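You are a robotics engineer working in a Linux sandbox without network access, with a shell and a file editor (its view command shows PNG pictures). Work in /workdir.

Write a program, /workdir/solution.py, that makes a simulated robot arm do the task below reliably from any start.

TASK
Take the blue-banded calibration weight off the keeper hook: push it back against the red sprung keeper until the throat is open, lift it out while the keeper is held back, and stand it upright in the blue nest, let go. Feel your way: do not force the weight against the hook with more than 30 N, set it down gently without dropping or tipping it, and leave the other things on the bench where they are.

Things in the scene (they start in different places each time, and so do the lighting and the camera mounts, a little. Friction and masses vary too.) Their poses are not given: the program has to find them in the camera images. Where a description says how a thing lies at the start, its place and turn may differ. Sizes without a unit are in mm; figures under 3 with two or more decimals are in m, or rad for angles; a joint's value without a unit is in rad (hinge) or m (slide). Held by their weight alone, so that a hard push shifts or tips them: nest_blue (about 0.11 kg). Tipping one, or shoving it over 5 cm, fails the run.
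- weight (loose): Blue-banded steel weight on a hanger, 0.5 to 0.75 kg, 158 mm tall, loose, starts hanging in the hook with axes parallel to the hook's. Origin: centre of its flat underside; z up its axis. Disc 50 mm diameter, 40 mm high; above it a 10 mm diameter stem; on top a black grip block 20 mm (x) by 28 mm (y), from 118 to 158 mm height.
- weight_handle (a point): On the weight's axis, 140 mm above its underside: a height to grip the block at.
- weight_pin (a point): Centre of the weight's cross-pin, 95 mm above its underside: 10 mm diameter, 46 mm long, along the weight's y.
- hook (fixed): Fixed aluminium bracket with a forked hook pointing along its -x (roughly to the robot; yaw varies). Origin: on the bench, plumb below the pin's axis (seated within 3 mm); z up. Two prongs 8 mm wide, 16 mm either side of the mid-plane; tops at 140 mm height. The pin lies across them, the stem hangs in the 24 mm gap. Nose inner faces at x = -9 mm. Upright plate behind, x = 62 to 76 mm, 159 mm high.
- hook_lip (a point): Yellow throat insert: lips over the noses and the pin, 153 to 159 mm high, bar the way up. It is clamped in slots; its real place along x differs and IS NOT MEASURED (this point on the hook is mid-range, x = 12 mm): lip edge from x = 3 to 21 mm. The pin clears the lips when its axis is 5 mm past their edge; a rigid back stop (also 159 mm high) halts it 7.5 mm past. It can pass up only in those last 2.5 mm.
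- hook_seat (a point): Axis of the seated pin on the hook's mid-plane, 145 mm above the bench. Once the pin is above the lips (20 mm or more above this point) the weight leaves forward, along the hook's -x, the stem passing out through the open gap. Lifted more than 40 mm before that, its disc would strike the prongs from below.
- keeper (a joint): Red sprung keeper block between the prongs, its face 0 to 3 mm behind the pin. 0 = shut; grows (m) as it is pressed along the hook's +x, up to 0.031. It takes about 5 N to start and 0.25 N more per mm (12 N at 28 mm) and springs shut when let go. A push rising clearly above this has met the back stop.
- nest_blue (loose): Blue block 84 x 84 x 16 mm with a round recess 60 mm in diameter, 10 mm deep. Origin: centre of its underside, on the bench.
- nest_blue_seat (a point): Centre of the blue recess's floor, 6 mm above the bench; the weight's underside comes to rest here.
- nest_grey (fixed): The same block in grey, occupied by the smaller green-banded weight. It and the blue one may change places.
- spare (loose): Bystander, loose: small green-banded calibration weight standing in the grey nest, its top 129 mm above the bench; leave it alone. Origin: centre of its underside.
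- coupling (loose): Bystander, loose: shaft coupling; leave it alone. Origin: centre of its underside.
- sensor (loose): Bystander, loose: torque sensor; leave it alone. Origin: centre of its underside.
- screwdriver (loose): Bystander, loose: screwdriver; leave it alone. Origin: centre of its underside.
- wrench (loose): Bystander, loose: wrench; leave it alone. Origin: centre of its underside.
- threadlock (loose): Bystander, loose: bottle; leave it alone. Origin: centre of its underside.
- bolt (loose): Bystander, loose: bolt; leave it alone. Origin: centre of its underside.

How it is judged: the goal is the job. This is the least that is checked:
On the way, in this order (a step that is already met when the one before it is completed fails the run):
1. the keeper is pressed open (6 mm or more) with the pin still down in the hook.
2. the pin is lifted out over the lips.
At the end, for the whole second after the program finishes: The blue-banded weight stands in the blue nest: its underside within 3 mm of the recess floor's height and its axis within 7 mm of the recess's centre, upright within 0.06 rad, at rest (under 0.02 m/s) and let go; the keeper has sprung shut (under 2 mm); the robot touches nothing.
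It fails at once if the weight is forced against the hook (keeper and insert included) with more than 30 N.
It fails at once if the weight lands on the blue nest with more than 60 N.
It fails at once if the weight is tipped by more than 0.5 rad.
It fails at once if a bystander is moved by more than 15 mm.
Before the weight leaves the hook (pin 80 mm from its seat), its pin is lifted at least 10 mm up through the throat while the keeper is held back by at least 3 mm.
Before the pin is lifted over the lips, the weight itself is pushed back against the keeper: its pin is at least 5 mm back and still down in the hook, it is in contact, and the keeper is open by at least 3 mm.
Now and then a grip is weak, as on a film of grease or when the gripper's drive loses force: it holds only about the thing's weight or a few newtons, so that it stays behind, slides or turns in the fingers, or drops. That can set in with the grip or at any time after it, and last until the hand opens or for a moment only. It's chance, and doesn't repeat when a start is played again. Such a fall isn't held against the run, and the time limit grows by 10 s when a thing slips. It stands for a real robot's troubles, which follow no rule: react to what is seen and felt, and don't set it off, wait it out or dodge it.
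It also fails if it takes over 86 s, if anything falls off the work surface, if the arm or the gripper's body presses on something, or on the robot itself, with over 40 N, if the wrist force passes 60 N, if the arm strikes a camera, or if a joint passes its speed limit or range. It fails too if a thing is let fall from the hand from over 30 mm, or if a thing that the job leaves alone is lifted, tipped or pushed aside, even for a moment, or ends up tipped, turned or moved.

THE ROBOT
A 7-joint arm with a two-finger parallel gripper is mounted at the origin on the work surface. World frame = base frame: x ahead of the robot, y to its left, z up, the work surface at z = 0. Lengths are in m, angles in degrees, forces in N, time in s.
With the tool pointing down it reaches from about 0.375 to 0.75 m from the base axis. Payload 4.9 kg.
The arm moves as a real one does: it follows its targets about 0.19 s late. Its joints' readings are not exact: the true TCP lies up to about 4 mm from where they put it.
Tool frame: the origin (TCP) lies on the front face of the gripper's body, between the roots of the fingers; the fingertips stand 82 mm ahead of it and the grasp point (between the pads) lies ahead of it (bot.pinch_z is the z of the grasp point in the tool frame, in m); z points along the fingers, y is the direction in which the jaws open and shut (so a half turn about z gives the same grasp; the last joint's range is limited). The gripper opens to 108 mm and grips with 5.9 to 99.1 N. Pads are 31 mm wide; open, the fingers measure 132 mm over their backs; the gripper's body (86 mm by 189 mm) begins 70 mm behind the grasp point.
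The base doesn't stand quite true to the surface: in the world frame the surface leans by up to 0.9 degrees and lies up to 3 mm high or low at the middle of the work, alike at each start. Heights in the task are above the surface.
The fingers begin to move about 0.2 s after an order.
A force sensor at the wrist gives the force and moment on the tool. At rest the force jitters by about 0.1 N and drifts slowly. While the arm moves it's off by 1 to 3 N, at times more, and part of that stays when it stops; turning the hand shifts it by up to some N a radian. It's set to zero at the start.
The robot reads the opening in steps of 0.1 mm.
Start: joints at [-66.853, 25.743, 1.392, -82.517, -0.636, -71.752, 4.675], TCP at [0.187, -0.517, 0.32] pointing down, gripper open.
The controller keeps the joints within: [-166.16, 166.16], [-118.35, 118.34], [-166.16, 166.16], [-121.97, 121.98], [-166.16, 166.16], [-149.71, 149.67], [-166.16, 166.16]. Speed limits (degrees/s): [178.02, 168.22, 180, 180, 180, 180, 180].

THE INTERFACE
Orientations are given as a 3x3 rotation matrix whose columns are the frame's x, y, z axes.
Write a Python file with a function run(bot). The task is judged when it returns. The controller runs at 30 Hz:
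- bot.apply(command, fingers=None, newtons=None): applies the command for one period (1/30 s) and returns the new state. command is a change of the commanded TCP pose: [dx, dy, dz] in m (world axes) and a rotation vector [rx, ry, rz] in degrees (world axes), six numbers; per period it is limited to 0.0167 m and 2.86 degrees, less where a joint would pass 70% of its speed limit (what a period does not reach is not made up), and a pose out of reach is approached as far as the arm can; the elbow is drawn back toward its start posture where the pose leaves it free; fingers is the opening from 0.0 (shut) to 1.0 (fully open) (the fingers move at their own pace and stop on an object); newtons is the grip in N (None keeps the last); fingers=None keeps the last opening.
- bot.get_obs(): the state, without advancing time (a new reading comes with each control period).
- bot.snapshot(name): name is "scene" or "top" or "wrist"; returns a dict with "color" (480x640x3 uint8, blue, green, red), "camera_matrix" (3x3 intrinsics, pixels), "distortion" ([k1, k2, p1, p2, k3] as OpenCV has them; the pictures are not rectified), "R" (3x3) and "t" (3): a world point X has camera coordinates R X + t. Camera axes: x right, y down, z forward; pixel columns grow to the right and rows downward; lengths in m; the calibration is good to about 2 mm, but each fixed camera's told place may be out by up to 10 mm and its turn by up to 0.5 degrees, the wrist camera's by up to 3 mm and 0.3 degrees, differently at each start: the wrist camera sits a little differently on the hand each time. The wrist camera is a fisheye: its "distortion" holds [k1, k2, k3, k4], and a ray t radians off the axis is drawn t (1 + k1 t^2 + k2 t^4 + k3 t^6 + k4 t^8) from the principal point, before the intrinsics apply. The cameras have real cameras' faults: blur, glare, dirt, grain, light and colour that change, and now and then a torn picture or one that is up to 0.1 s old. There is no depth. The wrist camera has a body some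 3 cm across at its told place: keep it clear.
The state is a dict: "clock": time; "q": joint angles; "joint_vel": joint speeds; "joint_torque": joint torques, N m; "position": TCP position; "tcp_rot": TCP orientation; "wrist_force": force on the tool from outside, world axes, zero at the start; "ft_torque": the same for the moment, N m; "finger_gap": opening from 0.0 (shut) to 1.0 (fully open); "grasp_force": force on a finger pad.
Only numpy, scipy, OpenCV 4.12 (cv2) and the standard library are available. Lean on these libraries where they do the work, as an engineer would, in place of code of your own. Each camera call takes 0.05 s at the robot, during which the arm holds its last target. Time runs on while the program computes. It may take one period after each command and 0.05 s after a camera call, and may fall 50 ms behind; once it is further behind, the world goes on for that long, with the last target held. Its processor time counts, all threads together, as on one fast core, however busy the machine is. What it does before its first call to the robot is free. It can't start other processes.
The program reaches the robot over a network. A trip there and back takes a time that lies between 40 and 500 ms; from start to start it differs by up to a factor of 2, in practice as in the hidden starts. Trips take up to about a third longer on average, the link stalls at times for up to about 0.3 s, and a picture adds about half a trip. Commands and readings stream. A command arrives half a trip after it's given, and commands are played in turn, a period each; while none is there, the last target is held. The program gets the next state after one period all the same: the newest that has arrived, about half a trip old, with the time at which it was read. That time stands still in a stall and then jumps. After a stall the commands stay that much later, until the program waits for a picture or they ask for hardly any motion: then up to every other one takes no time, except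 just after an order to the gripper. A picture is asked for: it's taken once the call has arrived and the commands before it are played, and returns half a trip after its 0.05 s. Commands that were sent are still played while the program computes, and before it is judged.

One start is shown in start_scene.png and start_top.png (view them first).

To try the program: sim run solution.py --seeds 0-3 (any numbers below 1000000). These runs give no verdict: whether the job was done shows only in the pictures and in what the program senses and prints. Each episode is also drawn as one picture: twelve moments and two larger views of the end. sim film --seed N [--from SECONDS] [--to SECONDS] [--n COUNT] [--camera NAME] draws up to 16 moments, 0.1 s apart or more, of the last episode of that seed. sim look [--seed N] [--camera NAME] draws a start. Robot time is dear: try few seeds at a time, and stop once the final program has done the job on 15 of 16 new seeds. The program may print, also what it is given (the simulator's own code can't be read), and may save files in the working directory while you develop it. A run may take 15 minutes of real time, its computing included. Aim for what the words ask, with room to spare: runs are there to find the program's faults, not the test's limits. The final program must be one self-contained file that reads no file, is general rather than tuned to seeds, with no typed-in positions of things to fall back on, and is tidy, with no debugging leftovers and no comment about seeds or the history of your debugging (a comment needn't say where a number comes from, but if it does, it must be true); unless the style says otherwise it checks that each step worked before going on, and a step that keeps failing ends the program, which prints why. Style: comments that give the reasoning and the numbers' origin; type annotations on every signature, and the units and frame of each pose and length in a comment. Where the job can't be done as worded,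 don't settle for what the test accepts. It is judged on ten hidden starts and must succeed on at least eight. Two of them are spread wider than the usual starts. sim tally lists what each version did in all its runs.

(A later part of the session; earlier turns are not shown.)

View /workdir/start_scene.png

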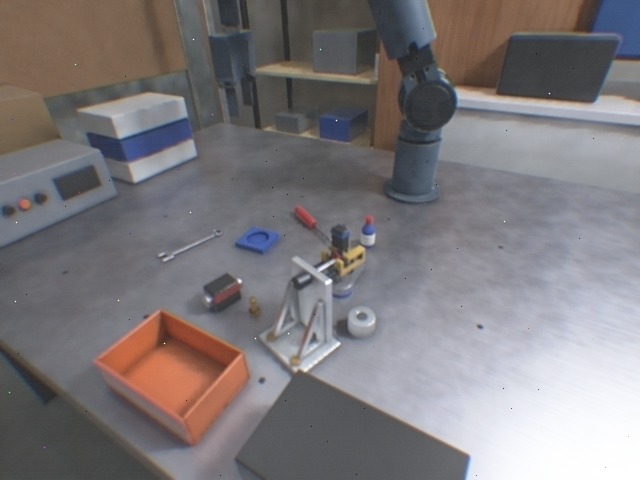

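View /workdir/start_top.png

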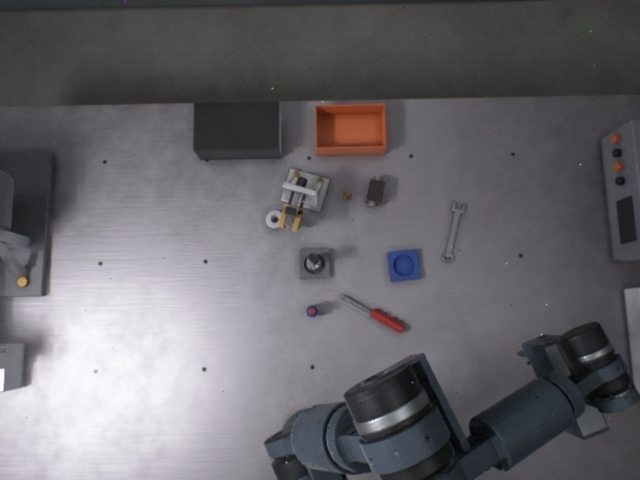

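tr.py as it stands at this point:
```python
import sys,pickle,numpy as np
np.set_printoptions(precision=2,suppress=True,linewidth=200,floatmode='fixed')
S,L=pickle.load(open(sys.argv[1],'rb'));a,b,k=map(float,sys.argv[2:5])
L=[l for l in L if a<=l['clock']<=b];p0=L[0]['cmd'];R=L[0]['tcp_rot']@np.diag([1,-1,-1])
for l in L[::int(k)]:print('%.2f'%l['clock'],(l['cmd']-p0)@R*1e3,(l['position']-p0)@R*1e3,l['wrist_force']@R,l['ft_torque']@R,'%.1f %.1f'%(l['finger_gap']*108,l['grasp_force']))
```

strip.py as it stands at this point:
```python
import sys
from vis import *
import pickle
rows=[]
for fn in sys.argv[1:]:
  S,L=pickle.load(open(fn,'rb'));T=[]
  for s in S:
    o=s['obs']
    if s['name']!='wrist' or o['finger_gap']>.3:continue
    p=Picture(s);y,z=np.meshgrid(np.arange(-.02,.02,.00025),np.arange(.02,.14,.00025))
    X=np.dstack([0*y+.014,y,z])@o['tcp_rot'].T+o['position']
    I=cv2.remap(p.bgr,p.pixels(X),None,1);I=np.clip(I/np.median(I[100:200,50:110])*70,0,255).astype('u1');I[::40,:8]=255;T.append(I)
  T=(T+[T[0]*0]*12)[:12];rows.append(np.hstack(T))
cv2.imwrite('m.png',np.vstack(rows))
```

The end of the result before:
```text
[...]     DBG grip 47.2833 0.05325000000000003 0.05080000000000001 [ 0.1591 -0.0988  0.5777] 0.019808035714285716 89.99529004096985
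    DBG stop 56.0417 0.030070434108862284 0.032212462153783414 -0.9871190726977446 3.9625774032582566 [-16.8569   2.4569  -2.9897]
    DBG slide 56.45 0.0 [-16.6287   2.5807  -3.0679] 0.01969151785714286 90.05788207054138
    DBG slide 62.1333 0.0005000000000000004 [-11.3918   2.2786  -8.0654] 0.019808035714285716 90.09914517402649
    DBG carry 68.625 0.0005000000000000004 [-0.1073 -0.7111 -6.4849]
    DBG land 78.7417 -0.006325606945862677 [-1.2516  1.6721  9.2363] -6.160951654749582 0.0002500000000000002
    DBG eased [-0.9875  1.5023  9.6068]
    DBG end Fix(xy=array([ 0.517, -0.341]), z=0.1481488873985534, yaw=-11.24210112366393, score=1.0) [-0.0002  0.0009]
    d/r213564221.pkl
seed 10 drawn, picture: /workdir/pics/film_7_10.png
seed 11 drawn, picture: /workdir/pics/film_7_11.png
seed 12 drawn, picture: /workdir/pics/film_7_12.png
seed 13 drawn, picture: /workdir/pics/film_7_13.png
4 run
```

```bash
cd /workdir; python3 tr.py d/r213564221.pkl 13.5 41 9; echo; python3 tr.py d/r213535862.pkl 43.5 47.5 3; python3 strip.py d/r213564221.pkl d/r213534870.pkl d/r213534755.pkl
```

View /workdir/m.png

```text
13.50 [0.00 0.00 0.00] [-0.32  0.26  0.22] [-0.17 -0.95  0.10] [0.01 0.01 0.03] 53.9 0.0
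13.81 [0.00 0.00 0.00] [-0.18  0.01  0.41] [ 0.03 -1.14  0.18] [ 0.01 -0.00  0.03] 53.9 0.0
14.10 [0.00 0.00 0.00] [-0.13 -0.06  0.47] [-0.13 -0.87  0.10] [ 0.01 -0.01  0.04] 53.9 0.0
14.42 [0.00 0.00 0.00] [-0.09 -0.08  0.47] [-0.27 -1.12  0.04] [ 0.01 -0.03  0.03] 51.9 0.0
14.72 [0.00 0.00 0.00] [-0.11 -0.15  0.51] [-0.37 -0.97 -0.17] [0.02 0.06 0.03] 19.8 90.0
15.60 [0.00 0.00 0.37] [-0.11 -0.11  0.50] [-0.05 -2.07  0.05] [-0.29 -0.00  0.04] 19.9 54.5
15.91 [ 0.00 -0.00  1.50] [-0.12  0.26  0.59] [ 0.29 -1.39 -4.09] [-0.09 -0.04  0.03] 19.9 54.5
16.22 [ 0.00 -0.58  1.50] [-0.13  0.15  1.37] [-0.15 -0.74 -4.77] [ 0.10 -0.02  0.05] 19.9 54.5
16.50 [ 0.00 -2.07  1.50] [-0.11 -0.61  2.21] [ 0.01 -0.91 -4.41] [ 0.11 -0.02  0.03] 19.9 54.5
16.80 [ 0.00 -4.37  1.50] [ 0.24 -1.87  2.20] [ 0.02 -0.82 -2.54] [0.17 0.03 0.03] 19.9 54.5
17.12 [ 0.00 -7.30  1.50] [ 0.16 -3.72  2.13] [0.90 4.42 1.65] [ 1.43 -0.29  0.05] 19.9 54.5
17.41 [  0.00 -10.69   1.51] [ 0.04 -6.07  2.09] [0.77 6.00 2.96] [ 1.80 -0.19  0.04] 19.9 54.5
17.65 [  0.00 -14.27   1.51] [ 0.04 -8.49  2.08] [0.24 6.85 3.58] [ 1.96 -0.06  0.05] 19.9 54.5
18.01 [  0.00 -17.82   1.51] [  0.07 -12.04   2.06] [-0.00  7.71  3.86] [ 2.17 -0.04  0.05] 19.9 54.5
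18.29 [  0.00 -21.08   1.51] [  0.10 -15.11   2.03] [0.23 8.36 4.04] [ 2.37 -0.04  0.05] 19.9 54.5
18.62 [  0.00 -23.82   1.52] [  0.13 -18.27   2.01] [0.07 9.01 4.33] [ 2.55 -0.06  0.04] 19.9 54.5
18.92 [ -0.00 -25.86   1.52] [  0.16 -20.97   1.97] [-0.01  9.53  4.55] [ 2.72 -0.04  0.06] 19.9 54.5
19.20 [ -0.00 -27.06   1.52] [  0.17 -22.97   1.93] [-0.05  9.92  4.78] [ 2.83 -0.03  0.06] 19.9 54.5
19.52 [ -0.00 -27.35   1.52] [  0.19 -24.40   1.90] [-0.05 10.40  4.91] [ 2.89 -0.05  0.07] 19.9 54.5
19.81 [ -0.00 -27.35   1.52] [  0.20 -24.86   1.87] [-0.03 10.45  4.50] [ 2.95 -0.02  0.05] 19.9 54.5
20.11 [ -0.00 -27.85   1.52] [  0.21 -24.88   1.88] [-0.12 10.40  4.53] [2.95 0.03 0.05] 19.9 54.5
20.42 [ -0.00 -28.60   1.52] [  0.20 -25.40   1.87] [-0.14 10.42  4.46] [ 2.96 -0.03  0.03] 19.9 54.5
20.71 [ -0.00 -29.35   1.52] [  0.21 -26.08   1.87] [-0.25 10.47  4.71] [ 2.98 -0.03  0.06] 19.9 54.5
21.01 [ -0.00 -30.10   1.52] [  0.21 -26.77   1.86] [-0.25 10.74  4.53] [ 3.04 -0.03  0.07] 19.9 54.5
21.31 [ -0.00 -30.85   1.52] [  0.21 -27.48   1.86] [-0.03 10.91  4.79] [ 3.07 -0.03  0.06] 19.9 54.5
21.51 [ -0.00 -31.51   1.52] [  0.22 -27.95   1.86] [-0.11 11.04  4.72] [ 3.12 -0.01  0.05] 19.9 54.5
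21.91 [ -0.00 -31.85   1.52] [  0.23 -28.55   1.79] [-0.05 11.29  4.62] [ 3.16 -0.03  0.06] 19.9 54.5
22.22 [ -0.00 -32.60   1.52] [  0.23 -28.87   1.79] [-0.10 11.17  4.66] [ 3.17 -0.01  0.05] 19.9 54.5
22.51 [ -0.00 -33.35   1.52] [  0.24 -29.52   1.79] [-0.05 11.53  5.04] [ 3.22 -0.00  0.06] 19.9 54.5
22.82 [ -0.00 -34.10   1.52] [  0.25 -30.25   1.78] [ 0.20 11.49  4.86] [ 3.24 -0.03  0.05] 19.9 54.5
23.07 [ -0.00 -34.85   1.52] [  0.25 -30.84   1.78] [ 0.26 11.58  4.59] [ 3.27 -0.03  0.07] 19.9 54.5
23.40 [ -0.00 -35.35   1.52] [  0.28 -31.37   1.67] [-0.14 13.05  4.64] [3.58 0.01 0.08] 19.9 54.5
23.70 [ -0.00 -36.10   1.52] [  0.33 -31.62   1.53] [-0.21 14.43  4.68] [3.95 0.00 0.09] 19.9 54.5
24.02 [ -0.00 -36.43   1.52] [  0.39 -31.91   1.36] [-0.52 16.06  4.97] [4.33 0.02 0.13] 19.9 54.5
24.31 [ -0.00 -36.43   1.52] [  0.43 -32.08   1.28] [-0.30 17.24  4.79] [4.57 0.03 0.12] 19.9 54.5
24.58 [ -0.00 -35.55   1.52] [  0.44 -32.11   1.26] [-0.62 17.31  4.81] [4.59 0.04 0.11] 19.9 54.5
25.16 [ -0.00 -34.68   1.72] [  0.29 -31.70   0.70] [ 0.12 13.62  3.54] [ 3.66 -0.07  0.09] 19.9 54.5
25.46 [  0.00 -34.68   2.32] [  0.29 -31.68   0.71] [ 0.20 13.09  1.77] [ 3.57 -0.07  0.10] 19.9 54.5
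25.75 [  0.00 -34.68   2.92] [  0.29 -31.67   0.73] [ 0.39 12.69 -0.46] [ 3.47 -0.13  0.11] 19.9 54.5
26.06 [  0.00 -34.68   3.52] [  0.24 -31.60   0.77] [ 1.33 11.85 -2.99] [ 3.15 -0.31  0.09] 19.9 54.5
26.35 [  0.00 -34.68   4.12] [  0.15 -31.57   1.07] [-0.08 10.80 -4.38] [ 2.94 -0.04  0.07] 19.9 54.5
26.66 [  0.00 -34.68   4.72] [  0.06 -31.58   1.70] [ 0.10 10.90 -4.40] [ 2.98 -0.02  0.07] 19.9 54.5
26.89 [  0.00 -34.68   5.32] [  0.02 -31.59   2.17] [ 0.05 10.96 -4.34] [ 2.95 -0.02  0.06] 19.9 54.5
27.25 [  0.00 -34.68   5.72] [ -0.03 -31.52   2.36] [ 0.98 10.40 -7.68] [ 2.92 -0.22  0.07] 19.7 90.0
27.56 [  0.00 -34.68   6.32] [ -0.12 -31.47   2.77] [ 0.21 10.69 -7.98] [ 2.91 -0.10  0.06] 19.7 90.0
27.85 [  0.00 -34.68   6.92] [ -0.17 -31.45   3.32] [ 0.26 10.31 -7.97] [ 2.92 -0.06  0.06] 19.7 90.0
28.15 [  0.00 -34.67   7.52] [ -0.18 -31.40   3.90] [-0.32 10.50 -8.17] [2.91 0.03 0.06] 19.7 90.0
28.45 [  0.00 -34.67   8.12] [ -0.17 -31.40   4.50] [-0.29 10.77 -8.30] [2.90 0.03 0.04] 19.7 90.0
28.76 [  0.00 -34.67   8.72] [ -0.14 -31.38   5.13] [-0.38 10.64 -8.16] [2.91 0.03 0.05] 19.7 90.0
29.04 [  0.00 -34.67   9.39] [ -0.11 -31.36   5.69] [-0.37 10.42 -8.20] [2.93 0.04 0.06] 19.7 90.0
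29.34 [  0.01 -34.67  13.16] [ -0.06 -31.31   6.42] [-0.48 10.20 -8.67] [2.92 0.02 0.05] 19.7 90.0
29.65 [  0.01 -34.67  19.99] [  0.05 -31.28  10.11] [-0.22 10.47 -8.71] [2.93 0.01 0.05] 19.7 90.0
29.96 [  0.01 -34.66  27.15] [  0.09 -31.33  17.04] [-0.12 10.29 -7.60] [3.00 0.02 0.05] 19.7 90.0
30.25 [  0.02 -34.66  31.78] [  0.11 -31.34  23.87] [-0.19 10.10 -7.82] [3.06 0.00 0.07] 19.7 90.1
30.56 [  0.02 -34.66  32.52] [  0.13 -31.35  28.60] [-0.19  9.93 -8.12] [3.13 0.01 0.06] 19.7 90.1
30.84 [  0.02 -34.66  32.52] [  0.14 -31.33  29.50] [-0.41 10.25 -8.53] [3.12 0.00 0.06] 19.7 90.1
31.95 [  0.02 -34.66  31.12] [  0.14 -31.31  29.52] [-0.13 10.38 -8.25] [ 3.14 -0.01  0.07] 19.7 90.1
32.25 [  0.01 -34.66  29.32] [  0.18 -31.57  29.40] [-1.22 10.23 -3.80] [3.14 0.26 0.04] 19.7 90.1
32.55 [  0.01 -34.66  27.52] [  0.36 -31.63  28.34] [-0.32  9.94 -3.92] [3.17 0.11 0.05] 19.7 90.1
32.86 [  0.01 -34.66  25.72] [  0.45 -31.69  27.01] [-0.12 10.07 -3.86] [ 3.17 -0.00  0.08] 19.7 90.1
33.16 [  0.01 -34.66  23.92] [  0.37 -31.79  25.22] [ 0.36 10.40 -3.78] [ 3.13 -0.05  0.06] 19.7 90.1
33.45 [  0.01 -34.67  22.12] [  0.25 -31.86  23.48] [-0.16 10.71 -3.67] [ 3.15 -0.07  0.07] 19.7 90.1
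33.76 [  0.01 -34.67  20.32] [  0.12 -31.95  21.64] [ 0.10 10.44 -3.75] [ 3.12 -0.06  0.08] 19.7 90.1
34.05 [  0.01 -34.67  18.52] [ -0.02 -32.03  19.90] [ 0.19 10.51 -3.62] [ 3.14 -0.04  0.06] 19.7 90.0
34.35 [  0.01 -34.67  16.72] [ -0.16 -32.03  18.12] [ 0.29 11.63 -3.18] [ 3.31 -0.06  0.07] 19.7 90.0
34.65 [  0.01 -34.67  14.92] [ -0.16 -31.70  16.23] [-0.11 12.32 -3.38] [ 3.55 -0.04  0.08] 19.7 90.1
34.95 [  0.01 -34.67  13.12] [ -0.15 -31.66  14.49] [-0.06 13.06 -2.47] [ 3.58 -0.01  0.11] 19.7 90.0
35.24 [  0.00 -34.67  11.32] [ -0.13 -31.64  12.62] [ 0.16 12.94 -3.48] [ 3.51 -0.06  0.08] 19.7 90.0
35.56 [  0.00 -34.67   9.52] [ -0.13 -31.63  10.72] [ 0.12 12.92 -3.18] [ 3.53 -0.02  0.08] 19.7 90.0
35.83 [  0.00 -34.67   7.72] [ -0.13 -31.62   9.11] [ 0.17 12.70 -3.31] [ 3.52 -0.04  0.08] 19.7 90.0
36.15 [  0.00 -34.68   5.92] [ -0.14 -31.61   7.15] [-0.09 12.62 -3.36] [ 3.51 -0.04  0.08] 19.7 90.0
36.31 [  0.00 -34.65   4.52] [ -0.14 -31.61   6.19] [ 0.22 12.73 -3.19] [ 3.51 -0.02  0.11] 19.7 90.0
36.73 [ -0.00 -33.80   4.52] [ -0.15 -31.59   4.20] [-0.08 12.97 -3.88] [ 3.50 -0.02  0.10] 19.7 90.0
37.06 [ -0.01 -31.84   4.52] [ -0.19 -31.38   3.19] [ 0.27 10.65 -3.92] [ 2.91 -0.07  0.07] 19.7 90.0
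37.36 [ -0.02 -28.89   4.52] [ -0.24 -29.71   2.73] [ 0.07  9.98 -4.49] [ 2.80 -0.10  0.05] 19.7 90.0
37.66 [ -0.03 -25.16   4.51] [ -0.26 -27.05   2.74] [ 0.29  9.47 -4.69] [ 2.63 -0.11  0.06] 19.7 90.0
37.93 [ -0.04 -20.90   4.51] [ -0.29 -23.94   2.76] [ 0.44  8.99 -5.48] [ 2.44 -0.10  0.06] 19.8 90.0
38.25 [ -0.06 -16.41   4.51] [ -0.33 -19.79   2.78] [ 0.60  7.25 -6.41] [ 2.15 -0.14  0.07] 19.8 90.0
38.54 [ -0.07 -11.98   4.50] [ -0.36 -15.70   2.80] [ 0.54  6.77 -6.25] [ 1.94 -0.13  0.05] 19.8 90.0
38.86 [-0.09 -7.93  4.50] [ -0.40 -11.27   2.83] [ 0.47  5.36 -7.33] [ 1.67 -0.17  0.04] 19.8 90.0
39.15 [-0.10 -4.52  4.50] [-0.49 -7.54  2.96] [ 0.34  4.86 -7.30] [ 1.45 -0.13  0.05] 19.8 90.0
39.37 [-0.11 -1.99  4.50] [-0.55 -5.09  3.05] [ 0.71  4.35 -7.36] [ 1.30 -0.12  0.05] 19.8 90.0
39.75 [-0.11 -0.51  4.50] [-0.46 -3.37  4.85] [ 0.19 -0.68 -6.20] [ 0.01 -0.04  0.02] 19.8 89.9
40.06 [-0.11 -0.15  4.50] [-0.30 -1.20  5.00] [ 0.01 -1.06 -6.39] [ 0.03 -0.02  0.03] 19.8 89.9
40.36 [-0.11 -0.15  4.50] [-0.25 -0.30  4.99] [-0.01 -1.14 -6.22] [ 0.01 -0.01  0.04] 19.8 89.9
40.66 [-0.11 -0.15  4.50] [-0.26 -0.21  4.96] [-0.17 -1.30 -6.30] [ 0.04 -0.02  0.05] 19.8 89.9
40.94 [-0.11 -0.15  4.50] [-0.33 -0.29  5.50] [-0.17 -1.24  0.04] [-0.02 -0.01  0.03] 38.5 0.0

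43.52 [0.00 0.00 0.00] [-0.13 -0.05  2.12] [-0.27 -0.26 -5.10] [ 0.04 -0.01 -0.01] 19.8 90.0
43.63 [-0.00 -0.00 -0.30] [-0.13 -0.05  1.80] [ 0.00  0.03 -4.90] [ 0.03 -0.04  0.00] 19.8 90.0
43.73 [-0.00 -0.00 -0.60] [-0.13 -0.05  1.50] [ 0.07 -0.08 -4.67] [ 0.03 -0.02  0.01] 19.8 90.0
43.83 [-0.00 -0.00 -0.90] [-0.13 -0.05  1.20] [-0.08 -0.14 -5.01] [ 0.03 -0.01  0.02] 19.8 90.0
43.93 [-0.00 -0.00 -1.20] [-0.13 -0.05  0.90] [ 0.03 -0.07 -5.08] [ 0.02 -0.03 -0.00] 19.8 90.0
44.04 [-0.00 -0.00 -1.50] [-0.13 -0.05  0.57] [ 0.08 -0.05 -5.04] [ 0.03 -0.02  0.00] 19.8 90.0
44.14 [-0.00 -0.00 -1.80] [-0.13 -0.05  0.27] [ 0.30 -0.32 -5.05] [ 0.02 -0.03  0.01] 19.8 90.0
44.24 [-0.00 -0.00 -2.10] [-0.13 -0.05 -0.02] [ 0.10 -0.08 -5.32] [ 0.04 -0.02 -0.02] 19.8 90.0
44.34 [-0.00 -0.00 -2.40] [-0.13 -0.05 -0.33] [ 0.12 -0.06 -5.13] [ 0.03 -0.01 -0.00] 19.8 90.0
44.44 [-0.00 -0.00 -2.70] [-0.13 -0.05 -0.63] [ 0.05 -0.28 -5.10] [ 0.03 -0.03 -0.00] 19.8 90.0
44.55 [-0.00 -0.00 -3.00] [-0.13 -0.05 -0.95] [ 0.12 -0.26 -4.86] [ 0.06 -0.03 -0.01] 19.8 90.0
44.64 [-0.00 -0.00 -3.30] [-0.13 -0.05 -1.23] [-0.04 -0.14 -4.88] [ 0.04 -0.01 -0.01] 19.8 90.0
44.73 [-0.00 -0.00 -3.60] [-0.13 -0.05 -1.48] [ 0.25 -0.09 -5.03] [ 0.02 -0.02 -0.00] 19.8 90.0
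44.83 [-0.00 -0.00 -3.90] [-0.17 -0.10 -1.56] [ 0.28 -0.00 -1.80] [ 0.21 -0.09  0.00] 19.8 90.0
44.94 [-0.00 -0.00 -3.90] [-0.20 -0.15 -1.59] [0.32 0.66 1.86] [ 0.42 -0.16 -0.03] 19.8 90.0
45.02 [-0.00 -0.00 -3.90] [-0.23 -0.18 -1.62] [0.38 0.69 4.51] [ 0.55 -0.20 -0.01] 19.8 90.0
45.12 [-0.00 -0.00 -3.90] [-0.26 -0.24 -1.64] [0.64 1.43 8.90] [ 0.80 -0.32  0.00] 19.8 90.0
45.25 [-0.00 -0.00 -3.90] [-0.29 -0.28 -1.66] [ 0.66  1.94 11.98] [ 0.98 -0.38  0.02] 19.8 90.0
45.62 [-0.00 -0.00 -3.88] [-0.33 -0.32 -1.68] [ 1.01  2.56 14.86] [ 1.20 -0.51  0.01] 19.8 90.1
45.71 [-0.00 -0.00 -3.62] [-0.33 -0.33 -1.68] [ 0.89  2.46 14.96] [ 1.19 -0.51 -0.00] 19.8 90.1
45.82 [-0.00 -0.00 -3.20] [-0.33 -0.33 -1.68] [ 1.06  2.34 14.93] [ 1.19 -0.50  0.02] 19.8 90.1
45.88 [-0.00 -0.00 -2.87] [-0.33 -0.33 -1.68] [ 1.04  2.59 15.01] [ 1.19 -0.52  0.01] 19.8 90.1
46.02 [-0.00 -0.00 -2.79] [-0.33 -0.33 -1.68] [ 0.98  2.62 15.18] [ 1.22 -0.52 -0.01] 19.8 90.1
46.10 [-0.00 -0.00 -2.79] [-0.34 -0.34 -1.68] [ 0.85  2.57 15.50] [ 1.24 -0.50 -0.01] 19.8 90.1
46.22 [-0.00 -0.00 -2.79] [-0.33 -0.31 -1.68] [ 0.82  1.99 15.56] [ 1.03 -0.50 -0.00] 19.8 90.1
46.32 [-0.00 -0.00 -2.79] [-0.32 -0.30 -1.68] [ 0.90  1.73 15.64] [ 0.96 -0.50  0.02] 19.8 90.0
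46.40 [-0.00 -0.00 -2.79] [-0.32 -0.29 -1.68] [ 0.87  1.67 15.87] [ 0.94 -0.50  0.00] 19.8 90.0
46.52 [-0.00 -0.00 -2.79] [-0.32 -0.29 -1.68] [ 1.08  1.58 16.08] [ 0.91 -0.49  0.01] 19.8 90.0
46.59 [-0.00 -0.00 -2.79] [-0.32 -0.29 -1.68] [ 0.89  1.75 15.90] [ 0.93 -0.50 -0.00] 19.8 90.0
46.71 [-0.00 -0.00 -2.79] [-0.33 -0.30 -1.68] [ 0.65  1.49 15.76] [ 0.92 -0.49 -0.01] 19.8 90.0
46.75 [-0.00 -0.00 -2.79] [-0.33 -0.30 -1.68] [ 0.86  1.68 15.76] [ 0.94 -0.50  0.01] 19.8 90.0
46.75 [-0.00 -0.00 -2.79] [-0.33 -0.30 -1.68] [ 0.86  1.68 15.76] [ 0.94 -0.50  0.01] 19.8 90.0
47.02 [-0.00 -0.00 -2.79] [-0.24 -0.30 -2.20] [ 0.35 -0.13  0.22] [ 0.03 -0.03 -0.01] 45.0 0.0
47.09 [-0.00 -0.00 -2.79] [-0.24 -0.28 -2.23] [ 0.20 -0.19  0.11] [ 0.03 -0.00 -0.02] 51.6 0.0
47.21 [-0.00 -0.00 -2.79] [-0.25 -0.26 -2.25] [0.23 0.11 0.11] [ 0.02 -0.02 -0.02] 53.8 0.0
47.31 [-0.00 -0.00 -2.79] [-0.25 -0.25 -2.27] [ 0.22 -0.14  0.06] [ 0.03 -0.01 -0.01] 53.9 0.0
47.41 [-0.00 -0.00 -2.53] [-0.20 -0.22 -2.29] [0.36 0.00 0.14] [ 0.01 -0.02 -0.01] 53.9 0.0
```

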